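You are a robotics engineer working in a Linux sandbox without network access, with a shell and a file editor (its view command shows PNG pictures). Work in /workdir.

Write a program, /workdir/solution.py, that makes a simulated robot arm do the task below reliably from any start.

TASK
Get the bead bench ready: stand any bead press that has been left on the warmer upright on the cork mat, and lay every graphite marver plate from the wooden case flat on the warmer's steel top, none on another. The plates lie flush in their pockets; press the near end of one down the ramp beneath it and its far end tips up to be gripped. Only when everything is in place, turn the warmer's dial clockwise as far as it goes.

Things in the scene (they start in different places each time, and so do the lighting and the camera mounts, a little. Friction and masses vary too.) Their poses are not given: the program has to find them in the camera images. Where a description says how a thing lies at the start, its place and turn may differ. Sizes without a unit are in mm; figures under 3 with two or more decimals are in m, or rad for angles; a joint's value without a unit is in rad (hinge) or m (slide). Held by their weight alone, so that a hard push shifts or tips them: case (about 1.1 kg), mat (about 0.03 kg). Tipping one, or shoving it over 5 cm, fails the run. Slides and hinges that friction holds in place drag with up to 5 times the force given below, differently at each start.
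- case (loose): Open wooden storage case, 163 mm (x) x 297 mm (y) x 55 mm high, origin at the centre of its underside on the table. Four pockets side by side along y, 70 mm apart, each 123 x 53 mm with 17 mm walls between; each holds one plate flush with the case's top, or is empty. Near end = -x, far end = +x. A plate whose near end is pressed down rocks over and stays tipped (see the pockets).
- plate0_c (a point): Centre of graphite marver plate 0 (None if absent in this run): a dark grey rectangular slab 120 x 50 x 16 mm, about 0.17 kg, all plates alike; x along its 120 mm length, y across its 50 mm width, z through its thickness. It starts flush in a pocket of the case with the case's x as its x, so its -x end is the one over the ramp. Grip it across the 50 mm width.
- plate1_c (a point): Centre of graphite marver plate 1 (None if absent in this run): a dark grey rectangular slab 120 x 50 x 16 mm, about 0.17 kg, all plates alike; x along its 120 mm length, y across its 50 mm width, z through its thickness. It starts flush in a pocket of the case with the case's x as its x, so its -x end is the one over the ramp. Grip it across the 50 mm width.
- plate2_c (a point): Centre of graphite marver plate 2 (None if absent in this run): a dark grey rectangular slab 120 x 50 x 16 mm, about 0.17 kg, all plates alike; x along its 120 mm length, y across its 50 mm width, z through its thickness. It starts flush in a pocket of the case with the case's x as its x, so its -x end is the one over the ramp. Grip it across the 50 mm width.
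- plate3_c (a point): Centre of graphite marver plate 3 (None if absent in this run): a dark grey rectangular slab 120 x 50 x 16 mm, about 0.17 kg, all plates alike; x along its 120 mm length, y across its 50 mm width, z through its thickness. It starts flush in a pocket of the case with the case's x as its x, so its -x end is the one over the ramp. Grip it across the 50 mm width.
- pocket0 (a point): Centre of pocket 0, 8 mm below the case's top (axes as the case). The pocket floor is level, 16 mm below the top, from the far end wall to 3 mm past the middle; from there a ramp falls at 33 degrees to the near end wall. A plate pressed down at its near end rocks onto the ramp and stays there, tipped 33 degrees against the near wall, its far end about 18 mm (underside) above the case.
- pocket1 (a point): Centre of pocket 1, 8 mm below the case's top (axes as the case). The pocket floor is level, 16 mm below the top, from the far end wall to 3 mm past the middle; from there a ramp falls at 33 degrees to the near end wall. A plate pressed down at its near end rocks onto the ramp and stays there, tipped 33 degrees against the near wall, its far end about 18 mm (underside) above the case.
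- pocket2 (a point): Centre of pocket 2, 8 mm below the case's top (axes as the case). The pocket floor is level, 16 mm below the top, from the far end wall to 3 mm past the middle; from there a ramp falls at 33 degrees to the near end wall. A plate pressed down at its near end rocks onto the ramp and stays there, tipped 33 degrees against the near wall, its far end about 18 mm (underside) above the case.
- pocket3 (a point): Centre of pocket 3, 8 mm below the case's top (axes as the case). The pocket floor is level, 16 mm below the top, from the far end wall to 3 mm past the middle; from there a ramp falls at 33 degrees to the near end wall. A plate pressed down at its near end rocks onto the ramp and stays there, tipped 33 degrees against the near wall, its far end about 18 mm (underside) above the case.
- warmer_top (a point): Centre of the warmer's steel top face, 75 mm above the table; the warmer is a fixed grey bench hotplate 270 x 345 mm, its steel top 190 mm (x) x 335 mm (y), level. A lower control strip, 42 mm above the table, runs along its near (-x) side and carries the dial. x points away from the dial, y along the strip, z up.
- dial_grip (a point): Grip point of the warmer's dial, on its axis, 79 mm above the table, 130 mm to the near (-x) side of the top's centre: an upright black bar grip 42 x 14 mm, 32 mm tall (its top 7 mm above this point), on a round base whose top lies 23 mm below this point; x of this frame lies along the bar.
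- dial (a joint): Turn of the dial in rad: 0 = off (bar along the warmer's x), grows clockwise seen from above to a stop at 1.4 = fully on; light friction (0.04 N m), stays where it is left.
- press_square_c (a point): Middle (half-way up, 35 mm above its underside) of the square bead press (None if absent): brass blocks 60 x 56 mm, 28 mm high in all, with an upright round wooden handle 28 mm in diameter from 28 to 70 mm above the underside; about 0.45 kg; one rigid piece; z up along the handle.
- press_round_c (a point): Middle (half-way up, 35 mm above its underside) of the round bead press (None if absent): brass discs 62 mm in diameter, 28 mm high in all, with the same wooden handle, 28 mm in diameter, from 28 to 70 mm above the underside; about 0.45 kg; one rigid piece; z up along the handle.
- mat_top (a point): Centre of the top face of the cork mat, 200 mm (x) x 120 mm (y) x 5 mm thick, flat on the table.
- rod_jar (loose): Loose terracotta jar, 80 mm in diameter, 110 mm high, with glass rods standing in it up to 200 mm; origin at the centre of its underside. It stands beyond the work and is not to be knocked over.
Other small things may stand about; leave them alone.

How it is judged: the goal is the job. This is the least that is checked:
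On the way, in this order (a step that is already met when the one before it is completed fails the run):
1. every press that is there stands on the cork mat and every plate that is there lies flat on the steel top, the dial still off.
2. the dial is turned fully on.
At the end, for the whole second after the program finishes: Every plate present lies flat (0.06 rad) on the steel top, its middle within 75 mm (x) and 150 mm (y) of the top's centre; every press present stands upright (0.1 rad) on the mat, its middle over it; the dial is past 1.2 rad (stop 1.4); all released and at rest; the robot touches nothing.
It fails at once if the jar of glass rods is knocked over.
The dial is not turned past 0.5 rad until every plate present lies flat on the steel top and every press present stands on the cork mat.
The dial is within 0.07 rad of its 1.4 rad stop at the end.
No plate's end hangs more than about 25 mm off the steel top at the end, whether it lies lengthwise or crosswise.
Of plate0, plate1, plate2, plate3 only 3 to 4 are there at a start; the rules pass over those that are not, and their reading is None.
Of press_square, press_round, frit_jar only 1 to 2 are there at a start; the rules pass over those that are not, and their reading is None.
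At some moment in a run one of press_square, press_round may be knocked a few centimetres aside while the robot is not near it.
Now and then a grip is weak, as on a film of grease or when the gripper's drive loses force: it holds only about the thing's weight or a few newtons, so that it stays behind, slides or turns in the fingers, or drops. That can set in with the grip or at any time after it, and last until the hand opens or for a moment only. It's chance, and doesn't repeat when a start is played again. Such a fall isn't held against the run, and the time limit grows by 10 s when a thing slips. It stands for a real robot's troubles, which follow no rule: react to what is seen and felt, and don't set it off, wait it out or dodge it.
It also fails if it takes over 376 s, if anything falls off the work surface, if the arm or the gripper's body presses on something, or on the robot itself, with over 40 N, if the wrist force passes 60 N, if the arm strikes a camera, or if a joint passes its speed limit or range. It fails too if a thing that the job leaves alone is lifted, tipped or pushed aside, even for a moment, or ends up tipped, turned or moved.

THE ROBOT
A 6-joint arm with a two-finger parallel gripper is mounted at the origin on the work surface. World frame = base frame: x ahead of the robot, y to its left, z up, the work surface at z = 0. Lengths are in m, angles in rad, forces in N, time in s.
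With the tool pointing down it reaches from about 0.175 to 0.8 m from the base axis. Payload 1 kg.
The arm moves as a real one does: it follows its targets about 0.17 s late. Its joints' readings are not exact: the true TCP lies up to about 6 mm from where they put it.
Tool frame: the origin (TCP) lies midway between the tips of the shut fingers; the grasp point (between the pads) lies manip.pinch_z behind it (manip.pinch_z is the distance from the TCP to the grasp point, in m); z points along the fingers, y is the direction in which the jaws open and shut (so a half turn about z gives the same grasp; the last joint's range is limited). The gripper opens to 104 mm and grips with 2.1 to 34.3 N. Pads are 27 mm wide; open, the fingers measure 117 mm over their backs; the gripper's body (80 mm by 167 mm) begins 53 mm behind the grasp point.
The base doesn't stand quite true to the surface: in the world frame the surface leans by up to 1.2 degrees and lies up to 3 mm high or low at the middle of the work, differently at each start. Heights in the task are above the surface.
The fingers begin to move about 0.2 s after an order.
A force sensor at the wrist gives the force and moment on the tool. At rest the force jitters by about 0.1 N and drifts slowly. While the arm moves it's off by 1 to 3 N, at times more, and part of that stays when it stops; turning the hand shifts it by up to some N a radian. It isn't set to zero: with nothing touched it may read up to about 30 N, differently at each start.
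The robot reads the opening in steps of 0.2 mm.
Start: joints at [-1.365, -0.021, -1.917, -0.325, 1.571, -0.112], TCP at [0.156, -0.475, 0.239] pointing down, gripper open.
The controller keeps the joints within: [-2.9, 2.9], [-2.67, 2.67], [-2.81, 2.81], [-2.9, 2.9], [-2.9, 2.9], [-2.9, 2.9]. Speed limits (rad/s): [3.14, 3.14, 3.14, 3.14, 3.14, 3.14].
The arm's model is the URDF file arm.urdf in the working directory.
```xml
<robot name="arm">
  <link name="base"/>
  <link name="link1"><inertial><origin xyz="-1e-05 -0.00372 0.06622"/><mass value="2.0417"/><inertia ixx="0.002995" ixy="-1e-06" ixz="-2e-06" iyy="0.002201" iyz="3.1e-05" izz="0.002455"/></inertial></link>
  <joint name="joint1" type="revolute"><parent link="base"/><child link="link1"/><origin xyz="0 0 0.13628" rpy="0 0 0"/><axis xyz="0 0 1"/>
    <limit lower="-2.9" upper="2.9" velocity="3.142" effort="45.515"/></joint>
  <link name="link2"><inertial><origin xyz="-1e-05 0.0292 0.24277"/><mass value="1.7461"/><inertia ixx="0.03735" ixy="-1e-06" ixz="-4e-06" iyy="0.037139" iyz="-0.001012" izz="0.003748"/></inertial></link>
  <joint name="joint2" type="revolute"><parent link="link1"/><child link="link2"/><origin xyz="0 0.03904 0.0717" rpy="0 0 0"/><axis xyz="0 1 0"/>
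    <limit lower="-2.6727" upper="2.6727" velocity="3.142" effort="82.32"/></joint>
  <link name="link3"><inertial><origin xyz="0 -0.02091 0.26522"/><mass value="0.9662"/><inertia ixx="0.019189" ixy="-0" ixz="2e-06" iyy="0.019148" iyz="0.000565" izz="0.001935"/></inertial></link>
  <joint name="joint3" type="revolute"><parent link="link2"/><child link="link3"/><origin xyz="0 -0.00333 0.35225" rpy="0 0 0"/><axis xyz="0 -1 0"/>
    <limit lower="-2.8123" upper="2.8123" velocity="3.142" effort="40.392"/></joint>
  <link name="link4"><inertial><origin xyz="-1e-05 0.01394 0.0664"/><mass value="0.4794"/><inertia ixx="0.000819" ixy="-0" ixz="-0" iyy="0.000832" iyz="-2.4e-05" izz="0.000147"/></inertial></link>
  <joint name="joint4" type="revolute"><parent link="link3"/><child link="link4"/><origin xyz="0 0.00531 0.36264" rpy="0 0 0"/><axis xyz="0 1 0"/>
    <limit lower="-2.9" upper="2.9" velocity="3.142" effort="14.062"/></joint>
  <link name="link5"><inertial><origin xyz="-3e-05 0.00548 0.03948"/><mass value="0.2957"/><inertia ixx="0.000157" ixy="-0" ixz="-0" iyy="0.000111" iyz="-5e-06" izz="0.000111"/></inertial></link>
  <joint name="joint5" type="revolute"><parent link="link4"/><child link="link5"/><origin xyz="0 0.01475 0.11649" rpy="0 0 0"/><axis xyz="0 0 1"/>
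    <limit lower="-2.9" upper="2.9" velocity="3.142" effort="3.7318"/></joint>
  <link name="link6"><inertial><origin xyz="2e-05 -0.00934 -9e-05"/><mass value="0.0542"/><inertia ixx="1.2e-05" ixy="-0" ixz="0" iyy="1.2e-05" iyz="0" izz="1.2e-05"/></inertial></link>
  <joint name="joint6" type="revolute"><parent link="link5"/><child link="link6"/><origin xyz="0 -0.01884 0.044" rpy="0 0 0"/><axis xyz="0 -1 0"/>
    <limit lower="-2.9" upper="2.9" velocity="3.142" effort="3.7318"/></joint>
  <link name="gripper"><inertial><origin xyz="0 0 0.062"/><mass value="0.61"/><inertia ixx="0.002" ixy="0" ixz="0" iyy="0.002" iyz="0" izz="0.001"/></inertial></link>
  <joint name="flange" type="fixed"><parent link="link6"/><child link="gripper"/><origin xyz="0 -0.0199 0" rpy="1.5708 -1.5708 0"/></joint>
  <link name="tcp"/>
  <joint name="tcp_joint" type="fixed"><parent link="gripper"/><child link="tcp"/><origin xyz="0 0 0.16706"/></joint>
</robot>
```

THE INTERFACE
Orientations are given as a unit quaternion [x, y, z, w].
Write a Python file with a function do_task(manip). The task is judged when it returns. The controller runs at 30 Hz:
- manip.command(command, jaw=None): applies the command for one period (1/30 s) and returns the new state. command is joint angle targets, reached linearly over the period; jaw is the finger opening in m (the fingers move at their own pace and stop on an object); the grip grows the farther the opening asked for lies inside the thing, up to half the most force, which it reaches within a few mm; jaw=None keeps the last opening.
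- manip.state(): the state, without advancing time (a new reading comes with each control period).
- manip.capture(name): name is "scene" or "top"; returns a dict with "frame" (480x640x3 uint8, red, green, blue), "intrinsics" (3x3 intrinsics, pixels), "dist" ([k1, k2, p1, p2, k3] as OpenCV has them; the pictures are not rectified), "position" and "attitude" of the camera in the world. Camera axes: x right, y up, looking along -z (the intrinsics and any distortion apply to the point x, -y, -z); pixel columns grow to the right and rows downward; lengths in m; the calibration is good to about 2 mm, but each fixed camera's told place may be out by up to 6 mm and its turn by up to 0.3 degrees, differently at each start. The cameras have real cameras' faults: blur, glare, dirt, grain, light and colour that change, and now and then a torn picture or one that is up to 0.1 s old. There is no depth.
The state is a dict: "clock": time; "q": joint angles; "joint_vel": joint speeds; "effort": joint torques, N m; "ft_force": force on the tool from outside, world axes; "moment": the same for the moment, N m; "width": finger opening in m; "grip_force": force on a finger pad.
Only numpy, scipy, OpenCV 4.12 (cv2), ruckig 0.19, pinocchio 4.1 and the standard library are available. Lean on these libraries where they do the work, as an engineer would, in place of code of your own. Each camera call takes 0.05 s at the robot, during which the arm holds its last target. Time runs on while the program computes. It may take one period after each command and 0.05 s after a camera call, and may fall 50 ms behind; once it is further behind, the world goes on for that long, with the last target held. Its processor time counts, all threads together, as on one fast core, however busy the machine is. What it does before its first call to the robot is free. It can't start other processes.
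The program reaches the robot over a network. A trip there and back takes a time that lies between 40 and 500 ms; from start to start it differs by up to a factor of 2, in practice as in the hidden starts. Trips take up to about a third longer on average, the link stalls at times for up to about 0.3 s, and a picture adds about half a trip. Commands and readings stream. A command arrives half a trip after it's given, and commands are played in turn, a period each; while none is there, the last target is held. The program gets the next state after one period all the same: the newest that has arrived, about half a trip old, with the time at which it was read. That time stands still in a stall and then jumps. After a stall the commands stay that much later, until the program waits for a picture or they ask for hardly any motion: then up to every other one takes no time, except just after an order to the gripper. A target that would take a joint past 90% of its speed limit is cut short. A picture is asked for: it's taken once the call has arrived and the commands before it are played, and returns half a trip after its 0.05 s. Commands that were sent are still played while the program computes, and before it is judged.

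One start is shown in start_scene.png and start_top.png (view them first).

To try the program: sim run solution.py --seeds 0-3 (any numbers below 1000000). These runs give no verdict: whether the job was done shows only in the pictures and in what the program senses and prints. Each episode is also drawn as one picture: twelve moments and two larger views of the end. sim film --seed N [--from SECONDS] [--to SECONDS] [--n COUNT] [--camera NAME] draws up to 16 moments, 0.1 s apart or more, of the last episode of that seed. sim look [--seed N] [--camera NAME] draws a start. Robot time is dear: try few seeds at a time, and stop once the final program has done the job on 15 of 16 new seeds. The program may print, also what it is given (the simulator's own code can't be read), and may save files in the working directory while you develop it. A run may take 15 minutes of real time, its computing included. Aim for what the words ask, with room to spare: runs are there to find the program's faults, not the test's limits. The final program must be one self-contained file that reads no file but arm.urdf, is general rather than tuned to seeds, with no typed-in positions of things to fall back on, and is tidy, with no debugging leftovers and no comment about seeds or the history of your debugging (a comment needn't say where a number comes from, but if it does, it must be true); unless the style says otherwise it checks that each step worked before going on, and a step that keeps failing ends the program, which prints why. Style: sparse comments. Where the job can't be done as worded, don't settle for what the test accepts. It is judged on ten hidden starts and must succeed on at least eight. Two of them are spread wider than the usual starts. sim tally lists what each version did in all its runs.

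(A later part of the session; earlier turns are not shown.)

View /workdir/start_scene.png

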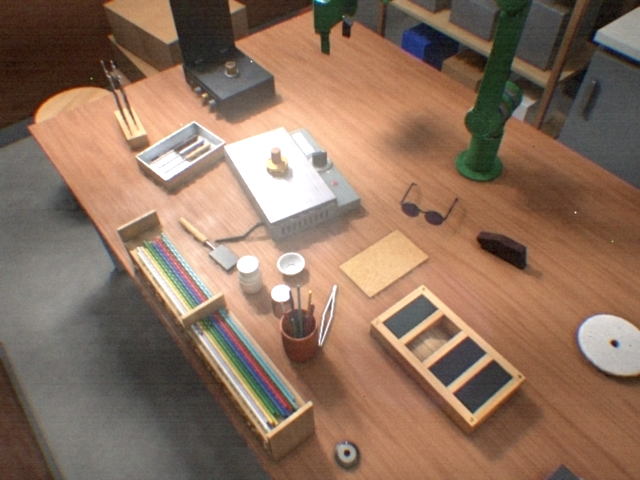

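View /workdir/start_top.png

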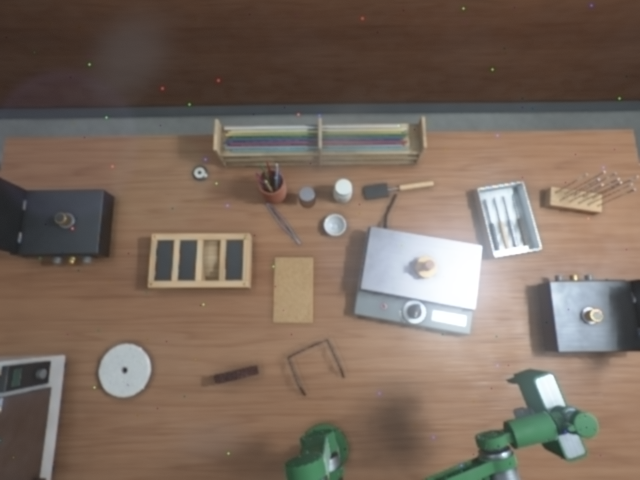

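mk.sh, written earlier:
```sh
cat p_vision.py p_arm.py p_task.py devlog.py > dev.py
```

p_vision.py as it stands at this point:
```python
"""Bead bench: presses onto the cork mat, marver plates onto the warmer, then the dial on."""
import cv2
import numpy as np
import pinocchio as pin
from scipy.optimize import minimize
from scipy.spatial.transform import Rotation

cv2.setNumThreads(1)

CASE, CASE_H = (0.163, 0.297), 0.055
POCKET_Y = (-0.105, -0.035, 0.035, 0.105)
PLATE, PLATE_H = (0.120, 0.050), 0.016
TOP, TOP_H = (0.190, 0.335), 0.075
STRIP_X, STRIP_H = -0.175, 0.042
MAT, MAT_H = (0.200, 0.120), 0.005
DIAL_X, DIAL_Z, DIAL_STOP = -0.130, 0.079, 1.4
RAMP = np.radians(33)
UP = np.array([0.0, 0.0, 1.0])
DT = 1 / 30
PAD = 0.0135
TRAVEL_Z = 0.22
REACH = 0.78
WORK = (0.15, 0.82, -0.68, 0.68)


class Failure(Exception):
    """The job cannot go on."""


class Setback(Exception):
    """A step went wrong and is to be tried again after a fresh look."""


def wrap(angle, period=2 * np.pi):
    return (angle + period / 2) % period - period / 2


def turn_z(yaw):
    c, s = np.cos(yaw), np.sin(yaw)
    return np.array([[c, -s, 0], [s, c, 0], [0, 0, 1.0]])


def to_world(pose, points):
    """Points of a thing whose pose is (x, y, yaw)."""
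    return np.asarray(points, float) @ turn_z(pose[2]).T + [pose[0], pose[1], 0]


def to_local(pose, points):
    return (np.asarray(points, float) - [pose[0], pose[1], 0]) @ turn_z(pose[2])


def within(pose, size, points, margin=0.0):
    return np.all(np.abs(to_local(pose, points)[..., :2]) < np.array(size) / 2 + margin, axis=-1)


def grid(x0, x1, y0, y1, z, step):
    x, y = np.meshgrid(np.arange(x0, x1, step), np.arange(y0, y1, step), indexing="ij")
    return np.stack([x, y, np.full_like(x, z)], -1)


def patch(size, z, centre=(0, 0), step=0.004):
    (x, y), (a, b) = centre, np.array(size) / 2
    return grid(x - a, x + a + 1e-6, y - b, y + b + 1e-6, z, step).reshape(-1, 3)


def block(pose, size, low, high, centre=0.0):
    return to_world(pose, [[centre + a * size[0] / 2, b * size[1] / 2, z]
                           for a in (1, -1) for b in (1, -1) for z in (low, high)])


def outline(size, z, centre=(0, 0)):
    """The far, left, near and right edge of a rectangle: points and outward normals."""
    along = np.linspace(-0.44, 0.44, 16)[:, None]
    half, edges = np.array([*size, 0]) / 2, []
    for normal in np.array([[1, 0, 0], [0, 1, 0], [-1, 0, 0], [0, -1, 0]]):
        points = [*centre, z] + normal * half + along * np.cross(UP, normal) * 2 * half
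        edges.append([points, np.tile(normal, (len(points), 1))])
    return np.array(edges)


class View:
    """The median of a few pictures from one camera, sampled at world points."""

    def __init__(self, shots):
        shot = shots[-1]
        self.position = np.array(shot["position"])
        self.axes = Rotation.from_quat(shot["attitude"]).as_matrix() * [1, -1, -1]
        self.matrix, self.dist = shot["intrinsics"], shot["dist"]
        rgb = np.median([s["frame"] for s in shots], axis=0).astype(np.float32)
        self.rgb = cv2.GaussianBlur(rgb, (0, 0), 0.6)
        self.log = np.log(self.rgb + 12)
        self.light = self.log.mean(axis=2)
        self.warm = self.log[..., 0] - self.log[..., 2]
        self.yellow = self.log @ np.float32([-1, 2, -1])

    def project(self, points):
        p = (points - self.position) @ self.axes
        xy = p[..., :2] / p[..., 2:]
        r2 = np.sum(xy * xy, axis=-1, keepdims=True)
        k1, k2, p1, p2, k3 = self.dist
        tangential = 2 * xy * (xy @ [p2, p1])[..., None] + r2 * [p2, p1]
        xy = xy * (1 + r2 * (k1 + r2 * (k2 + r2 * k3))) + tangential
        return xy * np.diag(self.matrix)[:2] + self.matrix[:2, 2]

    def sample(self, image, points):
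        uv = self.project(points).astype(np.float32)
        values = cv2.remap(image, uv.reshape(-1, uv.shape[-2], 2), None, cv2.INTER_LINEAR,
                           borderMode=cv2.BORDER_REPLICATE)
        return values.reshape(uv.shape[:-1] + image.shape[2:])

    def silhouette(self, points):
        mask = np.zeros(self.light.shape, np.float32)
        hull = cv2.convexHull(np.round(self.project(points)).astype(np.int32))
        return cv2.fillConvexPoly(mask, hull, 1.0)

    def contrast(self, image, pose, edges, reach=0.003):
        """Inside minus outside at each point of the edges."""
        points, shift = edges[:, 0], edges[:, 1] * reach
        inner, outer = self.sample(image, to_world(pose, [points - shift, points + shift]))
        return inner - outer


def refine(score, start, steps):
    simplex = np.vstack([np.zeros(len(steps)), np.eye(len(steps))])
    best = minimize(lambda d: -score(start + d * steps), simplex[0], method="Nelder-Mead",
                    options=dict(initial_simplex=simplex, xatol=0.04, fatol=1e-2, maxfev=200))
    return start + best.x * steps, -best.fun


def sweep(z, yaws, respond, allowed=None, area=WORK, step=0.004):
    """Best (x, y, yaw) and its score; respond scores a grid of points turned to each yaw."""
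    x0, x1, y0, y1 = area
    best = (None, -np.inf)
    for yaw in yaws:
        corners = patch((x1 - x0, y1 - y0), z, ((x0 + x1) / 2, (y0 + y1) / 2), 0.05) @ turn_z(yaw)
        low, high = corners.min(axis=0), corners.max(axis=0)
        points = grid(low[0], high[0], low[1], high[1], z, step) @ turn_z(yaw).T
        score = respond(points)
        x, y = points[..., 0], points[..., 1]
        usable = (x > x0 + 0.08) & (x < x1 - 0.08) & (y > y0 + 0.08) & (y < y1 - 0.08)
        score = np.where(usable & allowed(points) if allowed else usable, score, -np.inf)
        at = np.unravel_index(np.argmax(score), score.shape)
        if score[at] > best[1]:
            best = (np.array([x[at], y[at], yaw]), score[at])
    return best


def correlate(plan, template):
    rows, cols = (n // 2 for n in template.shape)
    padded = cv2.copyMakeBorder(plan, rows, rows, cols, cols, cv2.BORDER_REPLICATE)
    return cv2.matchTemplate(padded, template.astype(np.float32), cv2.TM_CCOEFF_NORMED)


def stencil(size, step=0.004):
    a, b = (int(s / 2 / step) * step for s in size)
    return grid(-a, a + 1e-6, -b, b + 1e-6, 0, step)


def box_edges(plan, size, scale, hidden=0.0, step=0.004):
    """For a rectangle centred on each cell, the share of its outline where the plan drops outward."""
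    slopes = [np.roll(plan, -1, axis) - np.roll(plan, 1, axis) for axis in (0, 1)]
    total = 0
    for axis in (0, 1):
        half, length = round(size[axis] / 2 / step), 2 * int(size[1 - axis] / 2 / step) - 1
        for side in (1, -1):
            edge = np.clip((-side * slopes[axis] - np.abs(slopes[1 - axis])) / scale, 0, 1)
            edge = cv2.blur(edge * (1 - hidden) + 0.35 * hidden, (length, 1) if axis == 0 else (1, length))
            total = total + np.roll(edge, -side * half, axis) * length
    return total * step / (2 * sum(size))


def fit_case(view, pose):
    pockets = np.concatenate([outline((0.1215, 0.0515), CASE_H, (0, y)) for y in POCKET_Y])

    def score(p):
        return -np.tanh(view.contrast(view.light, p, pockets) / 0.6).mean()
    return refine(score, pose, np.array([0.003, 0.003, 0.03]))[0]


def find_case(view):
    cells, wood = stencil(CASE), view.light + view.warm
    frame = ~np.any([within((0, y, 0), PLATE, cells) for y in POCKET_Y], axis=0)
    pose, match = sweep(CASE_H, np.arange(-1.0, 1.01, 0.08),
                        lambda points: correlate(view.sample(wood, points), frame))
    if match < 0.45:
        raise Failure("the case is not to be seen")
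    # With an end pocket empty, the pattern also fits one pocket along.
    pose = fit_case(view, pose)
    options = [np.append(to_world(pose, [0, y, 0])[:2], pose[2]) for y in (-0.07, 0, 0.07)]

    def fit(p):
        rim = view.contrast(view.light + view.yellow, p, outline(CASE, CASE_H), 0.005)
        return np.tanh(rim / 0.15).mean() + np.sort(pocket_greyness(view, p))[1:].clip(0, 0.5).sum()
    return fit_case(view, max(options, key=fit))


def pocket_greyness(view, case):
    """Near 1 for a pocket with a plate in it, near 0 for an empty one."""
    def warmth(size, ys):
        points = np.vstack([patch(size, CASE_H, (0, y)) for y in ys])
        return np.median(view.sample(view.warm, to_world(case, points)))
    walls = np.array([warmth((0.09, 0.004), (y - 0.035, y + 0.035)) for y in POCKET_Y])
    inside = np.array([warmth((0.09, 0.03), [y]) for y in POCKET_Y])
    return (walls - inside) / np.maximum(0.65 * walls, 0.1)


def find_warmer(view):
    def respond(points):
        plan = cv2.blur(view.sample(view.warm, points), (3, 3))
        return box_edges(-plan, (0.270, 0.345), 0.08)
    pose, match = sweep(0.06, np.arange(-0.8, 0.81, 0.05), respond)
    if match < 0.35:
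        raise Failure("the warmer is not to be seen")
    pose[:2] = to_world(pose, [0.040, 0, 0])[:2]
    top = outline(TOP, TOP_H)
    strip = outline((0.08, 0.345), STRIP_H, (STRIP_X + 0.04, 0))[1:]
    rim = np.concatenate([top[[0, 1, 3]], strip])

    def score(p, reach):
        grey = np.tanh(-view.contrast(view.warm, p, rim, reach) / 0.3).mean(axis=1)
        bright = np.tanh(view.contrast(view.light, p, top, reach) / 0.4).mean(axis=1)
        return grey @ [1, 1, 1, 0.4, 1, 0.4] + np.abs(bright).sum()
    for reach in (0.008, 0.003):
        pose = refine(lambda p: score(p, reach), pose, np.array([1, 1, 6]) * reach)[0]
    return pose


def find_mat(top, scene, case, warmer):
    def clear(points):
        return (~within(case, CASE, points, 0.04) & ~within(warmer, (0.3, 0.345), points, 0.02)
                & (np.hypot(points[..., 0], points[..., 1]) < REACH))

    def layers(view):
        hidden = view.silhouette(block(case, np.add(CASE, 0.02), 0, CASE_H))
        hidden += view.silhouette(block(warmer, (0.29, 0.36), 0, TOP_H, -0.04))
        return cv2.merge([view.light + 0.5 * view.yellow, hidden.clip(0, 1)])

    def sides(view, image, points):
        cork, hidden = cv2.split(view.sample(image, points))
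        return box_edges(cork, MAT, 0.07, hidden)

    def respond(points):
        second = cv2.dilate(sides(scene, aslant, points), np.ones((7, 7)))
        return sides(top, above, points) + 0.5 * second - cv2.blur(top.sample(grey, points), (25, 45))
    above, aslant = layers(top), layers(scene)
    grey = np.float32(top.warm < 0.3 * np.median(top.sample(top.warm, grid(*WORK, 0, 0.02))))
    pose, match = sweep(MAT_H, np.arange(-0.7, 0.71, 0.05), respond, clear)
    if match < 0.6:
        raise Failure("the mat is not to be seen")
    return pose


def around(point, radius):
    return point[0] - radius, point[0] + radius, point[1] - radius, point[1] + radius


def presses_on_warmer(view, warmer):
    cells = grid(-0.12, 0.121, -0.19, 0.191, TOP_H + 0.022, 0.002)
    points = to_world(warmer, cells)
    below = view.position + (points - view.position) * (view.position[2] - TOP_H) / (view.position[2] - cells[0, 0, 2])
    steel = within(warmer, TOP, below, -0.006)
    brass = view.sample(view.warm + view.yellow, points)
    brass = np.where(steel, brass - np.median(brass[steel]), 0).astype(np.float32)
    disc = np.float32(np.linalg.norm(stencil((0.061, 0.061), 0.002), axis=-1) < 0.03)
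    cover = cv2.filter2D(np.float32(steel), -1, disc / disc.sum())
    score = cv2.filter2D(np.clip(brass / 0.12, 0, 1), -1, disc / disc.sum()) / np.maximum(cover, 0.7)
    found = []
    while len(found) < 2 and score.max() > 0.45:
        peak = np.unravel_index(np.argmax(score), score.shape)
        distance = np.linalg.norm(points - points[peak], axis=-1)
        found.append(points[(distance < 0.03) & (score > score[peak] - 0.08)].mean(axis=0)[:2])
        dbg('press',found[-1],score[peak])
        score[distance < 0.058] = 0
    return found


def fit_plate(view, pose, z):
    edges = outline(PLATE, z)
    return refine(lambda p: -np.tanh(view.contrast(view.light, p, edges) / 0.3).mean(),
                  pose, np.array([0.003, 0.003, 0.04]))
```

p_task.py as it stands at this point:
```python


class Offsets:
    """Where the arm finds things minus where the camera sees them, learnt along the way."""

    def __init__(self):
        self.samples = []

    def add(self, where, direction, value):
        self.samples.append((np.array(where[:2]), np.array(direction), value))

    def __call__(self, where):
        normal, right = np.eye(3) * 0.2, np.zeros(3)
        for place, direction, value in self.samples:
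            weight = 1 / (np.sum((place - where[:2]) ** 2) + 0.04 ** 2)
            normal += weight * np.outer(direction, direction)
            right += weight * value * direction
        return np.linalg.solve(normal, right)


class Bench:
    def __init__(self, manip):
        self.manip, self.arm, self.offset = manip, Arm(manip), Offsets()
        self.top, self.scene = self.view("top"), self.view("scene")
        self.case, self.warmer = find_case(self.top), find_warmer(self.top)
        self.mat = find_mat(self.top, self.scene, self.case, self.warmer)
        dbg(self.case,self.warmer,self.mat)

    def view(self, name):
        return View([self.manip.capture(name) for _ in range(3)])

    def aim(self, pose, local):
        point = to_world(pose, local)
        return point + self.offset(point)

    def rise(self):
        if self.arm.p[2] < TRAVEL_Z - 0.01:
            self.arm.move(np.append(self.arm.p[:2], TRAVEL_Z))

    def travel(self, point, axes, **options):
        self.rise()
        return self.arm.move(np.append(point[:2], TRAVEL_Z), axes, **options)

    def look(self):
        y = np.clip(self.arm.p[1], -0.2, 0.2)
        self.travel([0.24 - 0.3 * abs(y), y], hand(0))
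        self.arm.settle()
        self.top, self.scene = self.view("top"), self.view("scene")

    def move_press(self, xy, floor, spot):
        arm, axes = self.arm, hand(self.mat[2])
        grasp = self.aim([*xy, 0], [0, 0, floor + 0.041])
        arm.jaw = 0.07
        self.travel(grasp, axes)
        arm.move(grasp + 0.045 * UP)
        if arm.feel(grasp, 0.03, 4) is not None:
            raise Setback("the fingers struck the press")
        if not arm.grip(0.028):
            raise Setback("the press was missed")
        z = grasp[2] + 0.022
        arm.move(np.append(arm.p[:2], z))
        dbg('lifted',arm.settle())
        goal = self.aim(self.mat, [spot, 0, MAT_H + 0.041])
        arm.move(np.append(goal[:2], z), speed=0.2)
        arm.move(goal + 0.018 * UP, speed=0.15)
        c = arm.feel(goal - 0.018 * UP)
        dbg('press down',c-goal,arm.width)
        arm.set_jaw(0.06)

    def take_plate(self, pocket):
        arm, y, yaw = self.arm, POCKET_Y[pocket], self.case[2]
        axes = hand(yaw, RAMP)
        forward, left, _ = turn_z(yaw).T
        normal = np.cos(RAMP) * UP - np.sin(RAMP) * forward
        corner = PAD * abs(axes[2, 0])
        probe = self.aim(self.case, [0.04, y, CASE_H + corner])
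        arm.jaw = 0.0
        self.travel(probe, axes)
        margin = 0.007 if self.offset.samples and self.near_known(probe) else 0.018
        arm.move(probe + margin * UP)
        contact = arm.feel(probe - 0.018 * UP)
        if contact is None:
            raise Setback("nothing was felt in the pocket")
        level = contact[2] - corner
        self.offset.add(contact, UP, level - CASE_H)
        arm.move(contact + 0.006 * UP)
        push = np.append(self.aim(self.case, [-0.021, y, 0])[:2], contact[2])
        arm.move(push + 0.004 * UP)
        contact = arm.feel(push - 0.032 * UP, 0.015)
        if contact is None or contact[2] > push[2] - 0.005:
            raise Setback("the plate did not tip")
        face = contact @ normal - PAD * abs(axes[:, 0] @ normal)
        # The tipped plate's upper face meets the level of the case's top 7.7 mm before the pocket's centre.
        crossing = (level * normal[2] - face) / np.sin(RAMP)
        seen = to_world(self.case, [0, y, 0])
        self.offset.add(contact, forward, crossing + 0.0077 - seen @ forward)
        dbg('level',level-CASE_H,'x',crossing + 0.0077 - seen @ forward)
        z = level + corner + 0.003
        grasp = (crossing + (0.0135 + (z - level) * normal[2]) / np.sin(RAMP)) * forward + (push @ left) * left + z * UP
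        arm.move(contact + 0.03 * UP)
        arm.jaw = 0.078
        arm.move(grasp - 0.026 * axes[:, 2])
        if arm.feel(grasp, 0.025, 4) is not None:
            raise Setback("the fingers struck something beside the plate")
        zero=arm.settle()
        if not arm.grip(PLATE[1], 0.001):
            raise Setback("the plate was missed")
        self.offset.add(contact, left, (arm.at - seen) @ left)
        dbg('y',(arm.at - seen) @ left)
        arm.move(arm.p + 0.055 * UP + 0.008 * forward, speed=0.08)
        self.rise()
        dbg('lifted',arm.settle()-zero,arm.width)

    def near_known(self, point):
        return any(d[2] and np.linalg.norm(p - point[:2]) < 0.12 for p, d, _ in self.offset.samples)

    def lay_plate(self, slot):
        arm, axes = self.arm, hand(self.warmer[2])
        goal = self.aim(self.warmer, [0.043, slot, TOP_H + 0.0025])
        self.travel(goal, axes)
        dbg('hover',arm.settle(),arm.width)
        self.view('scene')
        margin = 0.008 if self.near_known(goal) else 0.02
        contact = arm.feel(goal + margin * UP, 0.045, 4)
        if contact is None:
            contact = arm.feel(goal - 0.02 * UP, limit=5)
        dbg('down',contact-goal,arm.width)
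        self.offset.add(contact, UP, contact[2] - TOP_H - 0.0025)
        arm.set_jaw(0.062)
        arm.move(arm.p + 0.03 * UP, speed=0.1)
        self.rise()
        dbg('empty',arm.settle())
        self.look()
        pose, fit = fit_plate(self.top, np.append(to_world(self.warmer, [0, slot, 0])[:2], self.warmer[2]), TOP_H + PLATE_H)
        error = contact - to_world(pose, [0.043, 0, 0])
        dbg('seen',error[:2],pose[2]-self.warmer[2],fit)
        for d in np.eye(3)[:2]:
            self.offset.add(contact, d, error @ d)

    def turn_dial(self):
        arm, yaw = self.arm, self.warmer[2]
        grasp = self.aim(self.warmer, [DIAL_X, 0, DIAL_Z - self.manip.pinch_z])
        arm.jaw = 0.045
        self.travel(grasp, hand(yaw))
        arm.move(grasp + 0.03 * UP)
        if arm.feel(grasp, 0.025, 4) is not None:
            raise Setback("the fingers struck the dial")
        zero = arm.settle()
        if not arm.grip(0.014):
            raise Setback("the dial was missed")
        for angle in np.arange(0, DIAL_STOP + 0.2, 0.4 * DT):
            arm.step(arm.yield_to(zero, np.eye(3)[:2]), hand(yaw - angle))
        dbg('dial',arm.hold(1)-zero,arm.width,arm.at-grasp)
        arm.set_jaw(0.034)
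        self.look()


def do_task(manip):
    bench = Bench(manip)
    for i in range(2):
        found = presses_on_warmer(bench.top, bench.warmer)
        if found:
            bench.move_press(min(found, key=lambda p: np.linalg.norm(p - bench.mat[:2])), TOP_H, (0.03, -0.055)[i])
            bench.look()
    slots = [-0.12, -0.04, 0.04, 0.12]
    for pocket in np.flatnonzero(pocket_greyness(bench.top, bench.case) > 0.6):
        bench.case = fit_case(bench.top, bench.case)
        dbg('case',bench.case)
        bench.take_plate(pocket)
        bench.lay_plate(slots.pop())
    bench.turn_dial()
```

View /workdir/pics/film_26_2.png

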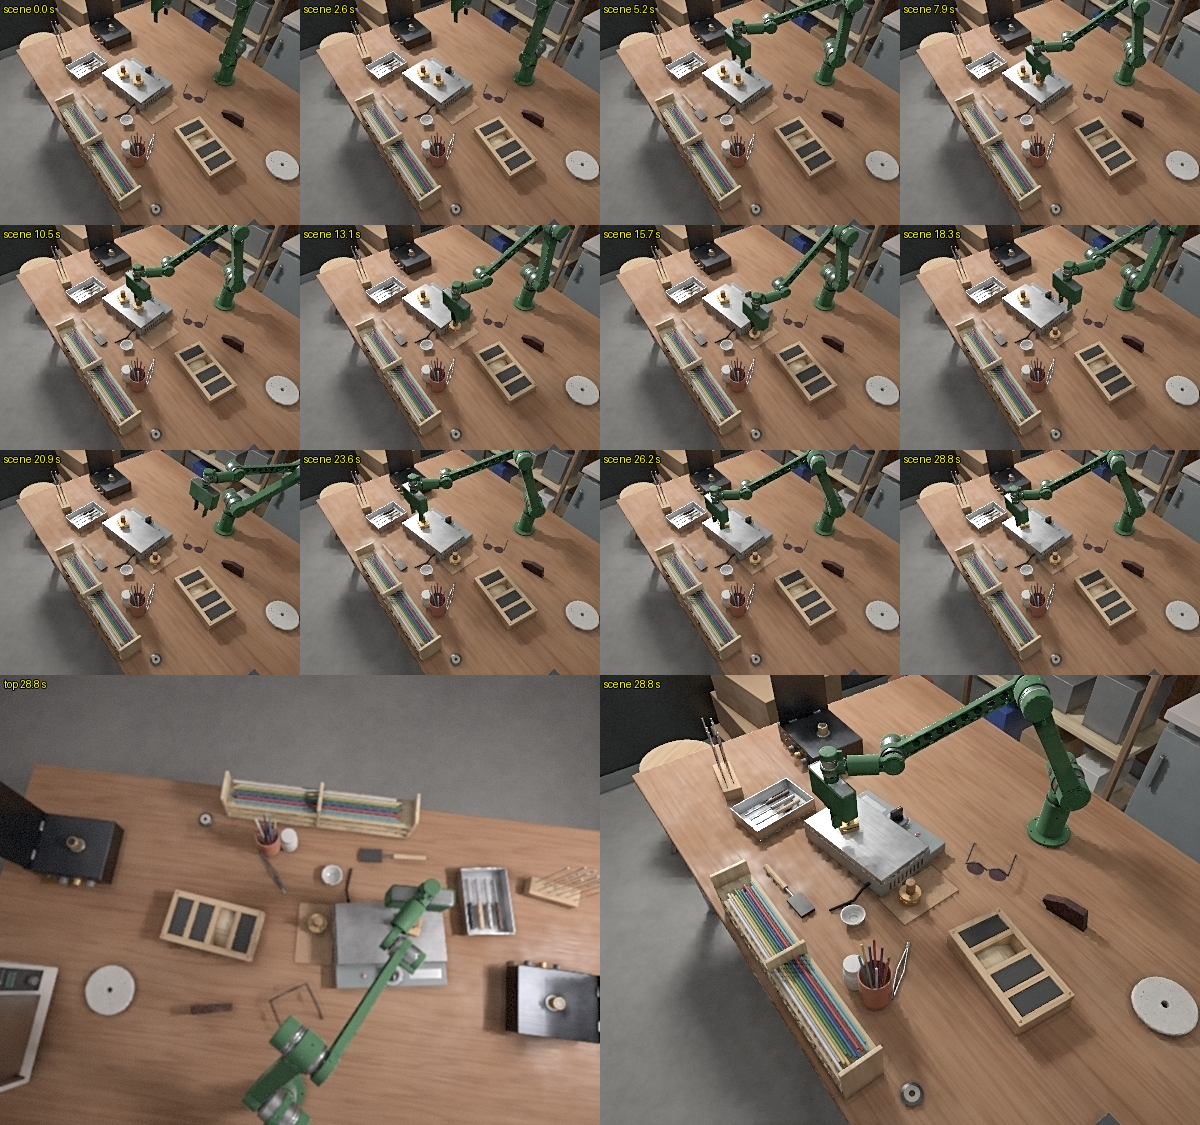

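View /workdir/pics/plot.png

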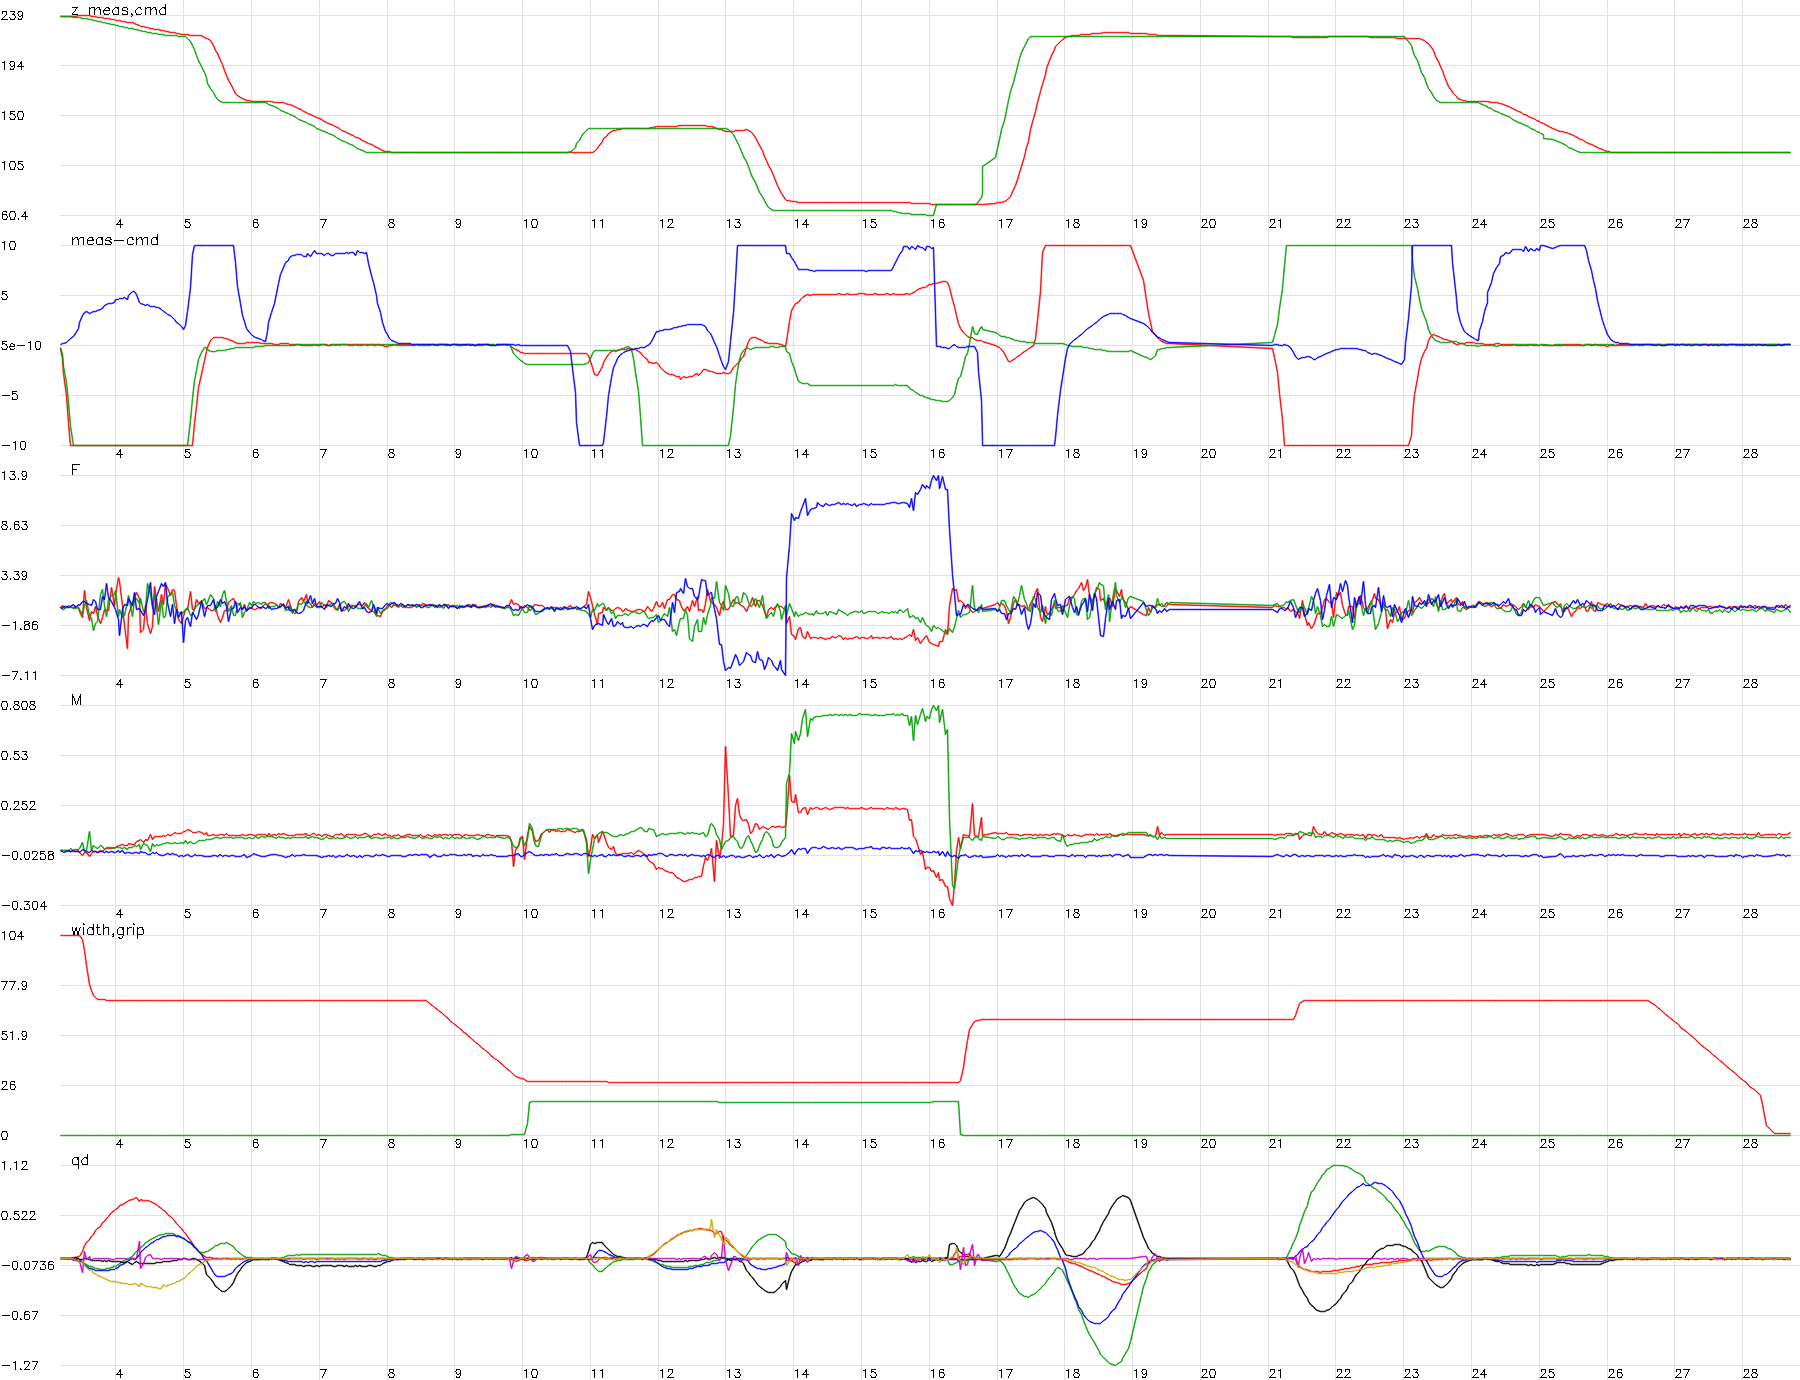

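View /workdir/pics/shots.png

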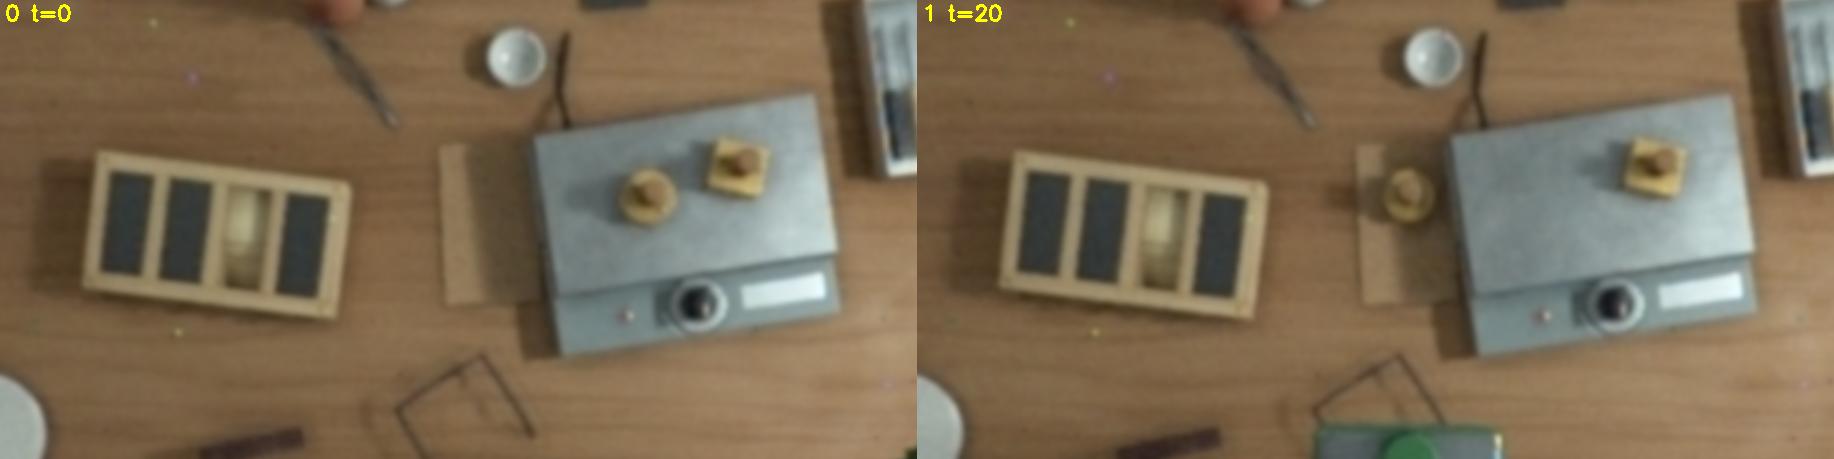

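```bash
cd /workdir; python - <<'E'
s=open('p_vision.py').read()
s=s.replace("np.clip(brass / 0.12, 0, 1)","np.clip(brass / 0.25, 0, 1)").replace("score.max() > 0.45","score.max() > 0.5").replace("distance < 0.058","distance < 0.066")
open('p_vision.py','w').write(s)
s=open('p_task.py').read()
s=s.replace("        if not arm.grip(0.028):","        zero=arm.settle()\n        if not arm.grip(0.028):").replace("dbg('lifted',arm.settle())","dbg('lifted',arm.settle()-zero)")
open('p_task.py','w').write(s)
E
sh mk.sh; sim run dev.py --seeds 2-3
```

```text
seed 2: ran (152.33 s, 1.99 s of it while the program computed)
  peaks (forces smoothed over 0.04 s; joint_speed as a share of its limit): {'wrist_N': 14.26, 'joint_speed': 0.47}
  printed:
    data/run_9992356679.pkl
       0.0 [0.468, 0.2907, -0.1248] [0.5139, -0.268, 0.1509] [0.4904, -0.0387, 0.05]
       0.0 press [0.5058, -0.2198] 1.0
       0.0 press [0.5389, -0.3222] 1.0
      11.1 grip 0.0276 17.138 [-0.047, -0.4815, 0.288, -0.0228, -0.0253, -0.0041]
      12.0 lifted [0.3638, 0.0606, -5.4049, 0.0107, -0.0079, 0.0042]
      16.4 press down [0.0004, -0.0, 0.0022] 0.0276
      19.9 press [0.5388, -0.3228] 1.0
      29.2 grip 0.0276 17.142 [0.6214, -0.1709, 0.8686, -0.0098, 0.011, 0.0073]
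      30.1 lifted [0.1113, -0.285, -5.6702, -0.0001, -0.0015, -0.0005]
      35.8 press down [0.0008, -0.0001, 0.0024] 0.0276
      39.2 case [0.468, 0.2907, -0.1248]
      48.8 level 0.0038 x -0.0003
      54.1 grip 0.0501 17.0228 [0.3831, 0.2698, -0.32, 0.0229, 0.0019, 0.0106]
      54.1 y 0.0001
      56.5 lifted [0.3183, 0.0469, -2.0614, 0.0191, 0.0982, 0.0069] 0.0501
      58.6 hover [-0.0273, -1.4728, -7.1929, 0.1182, -0.0737, -0.003] 0.0501
      65.1 down [0.0008, -0.0013, -0.0027] 0.0499
      67.5 empty [-0.2109, -1.1967, -6.1232, 0.121, -0.0097, -0.0009]
      69.7 seen [-0.0001, -0.0026] -0.0117 0.6218
      69.7 case [0.4697, 0.2901, -0.1063]
      79.7 level 0.0067 x -0.0031
      85.0 grip 0.0499 17.1423 [0.0745, 0.3592, 0.1982, 0.0577, -0.0233, 0.0063]
      85.0 y -0.0
      87.4 lifted [-0.0561, 0.1617, -1.9236, 0.0141, 0.1052, -0.0021] 0.0499
      90.4 hover [-0.4859, -0.661, -7.7052, 0.1483, -0.0969, -0.0038] 0.0499
      96.1 down [0.0009, -0.0004, 0.0003] 0.0499
      98.4 empty [-0.1821, -1.3222, -5.8658, 0.1195, -0.0119, -0.0078]
     100.6 seen [0.0022, -0.0043] -0.0247 0.6608
     100.6 case [0.4716, 0.2904, -0.1158]
     110.5 level 0.008 x -0.0045
     115.6 grip 0.0499 17.0693 [0.1806, 0.0306, -0.0678, 0.0408, -0.06, 0.0295]
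     115.6 y 0.0001
     118.2 lifted [0.1139, 0.1326, -1.6144, 0.0094, 0.0978, 0.0002] 0.0499
     121.7 hover [-0.4001, -0.9881, -7.4418, 0.1399, -0.0785, -0.0148] 0.0499
     127.5 down [0.0006, -0.0012, -0.0021] 0.0499
     130.0 empty [-0.0695, -1.448, -5.9011, 0.1195, -0.0073, -0.0031]
     132.3 seen [0.0001, -0.0063] -0.0248 0.7279
     140.3 grip 0.0141 16.8992 [-4.1176, 3.296, 7.3056, 0.7275, 0.7587, -0.1342]
     145.3 dial [-1.8626, -1.2351, 2.2934, -0.2127, 0.2136, 0.8235] 0.0184 [-0.0005, 0.0001, -0.0002]
seed 3: ran (194.72 s, 1.81 s of it while the program computed)
  peaks (forces smoothed over 0.04 s; joint_speed as a share of its limit): {'wrist_N': 18.57, 'joint_speed': 0.5}
  printed:
    data/run_9992423321.pkl
       0.0 [0.462, -0.2621, 0.081] [0.5007, 0.2683, -0.1683] [0.5709, 0.0334, 0.05]
       0.0 press [0.4502, 0.174] 1.0
       0.0 press [0.5382, 0.3452] 1.0
      12.7 grip 0.0276 17.1495 [-0.1415, 0.184, -0.0229, 0.0626, 0.0444, -0.002]
      13.7 lifted [0.1135, 0.1914, -4.1919, 0.0105, -0.0064, 0.0029]
      18.4 press down [0.0006, -0.0001, 0.0025] 0.0276
      22.2 press [0.5382, 0.3452] 1.0
      32.2 grip 0.0276 17.1509 [-0.6882, 0.1808, 0.4795, 0.0821, 0.0972, 0.0041]
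      33.2 lifted [0.0384, 0.0038, -5.5492, 0.0146, -0.0024, 0.004]
      39.2 press down [0.0006, -0.0, -0.0032] 0.0276
      42.8 case [0.462, -0.262, 0.0806]
      54.1 level -0.0034 x 0.0041
      59.5 grip 0.0499 17.1177 [-0.7612, 1.2112, 0.4374, 0.2129, 0.0233, 0.1945]
      59.5 y 0.0006
      62.0 lifted [-0.079, 0.2003, -2.2107, -0.0109, 0.1214, 0.0051] 0.0499
      65.8 hover [2.3586, 0.2328, -1.7333, 0.0118, -0.1338, 0.0062] 0.0499
      72.0 down [0.0003, 0.0004, 0.0076] 0.0499
      74.4 empty [2.2699, 0.0625, 0.1248, 0.0152, -0.0442, 0.007]
      76.9 seen [0.0044, 0.0062] -0.0313 0.6054
      76.9 case [0.4627, -0.2624, 0.0923]
      87.6 level -0.0032 x 0.0039
      93.1 grip 0.0499 17.0601 [0.2881, -0.1979, -0.2163, -0.0133, -0.0089, -0.0058]
      93.1 y 0.0006
      95.7 lifted [-0.526, 0.1996, -2.092, -0.0104, 0.1084, 0.0045] 0.0499
      99.0 hover [1.7273, -0.317, -1.8449, 0.0057, -0.1181, 0.006] 0.0499
     105.1 down [0.001, 0.0012, -0.0021] 0.0501
     107.5 empty [1.7411, 0.227, -0.1586, 0.0198, -0.0371, 0.0087]
     109.9 seen [0.0039, 0.0071] -0.0081 0.5878
     109.9 case [0.4639, -0.263, 0.0973]
     120.6 level -0.0032 x 0.0042
     126.1 grip 0.0499 17.0981 [0.1881, 0.2049, -0.0403, 0.0231, -0.0123, 0.0122]
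     126.1 y 0.0008
     128.6 lifted [0.1556, 0.0149, -1.8992, -0.0141, 0.1135, 0.0046] 0.0499
     131.3 hover [2.2205, -0.0491, -1.9, 0.0063, -0.1342, 0.0049] 0.0499
     137.5 down [0.0012, 0.0013, -0.0006] 0.0499
     140.0 empty [1.7664, 0.0591, 0.0879, 0.0191, -0.0369, 0.0067]
     142.2 seen [0.0041, 0.006] -0.0088 0.6724
     142.2 case [0.4666, -0.264, 0.0953]
     152.6 level -0.0031 x 0.0054
     158.0 grip 0.0499 17.139 [-0.0245, 0.054, -0.1787, -0.0238, -0.0073, -0.0148]
     158.0 y 0.0009
     160.5 lifted [0.0559, -0.2595, -1.4721, -0.0079, 0.0993, -0.0004] 0.0499
     162.7 hover [1.9355, 0.0036, -1.195, -0.0021, -0.1258, 0.0068] 0.0499
     168.9 down [0.0011, 0.0011, -0.0007] 0.0499
     171.5 empty [1.5972, 0.1415, -0.04, 0.024, -0.0339, 0.0108]
     173.6 seen [0.0048, 0.0041] -0.0085 0.6782
     182.4 grip 0.014 17.0601 [3.0167, 3.1512, -1.6743, 0.6155, -0.5991, -0.0554]
     187.4 dial [-3.7047, -2.8793, 7.7054, -0.3353, 0.6861, 0.8139] 0.0181 [-0.0024, -0.0007, 0.0001]
seed 2 drawn, picture: /workdir/pics/film_28_2.png
seed 3 drawn, picture: /workdir/pics/film_28_3.png
2 run
```

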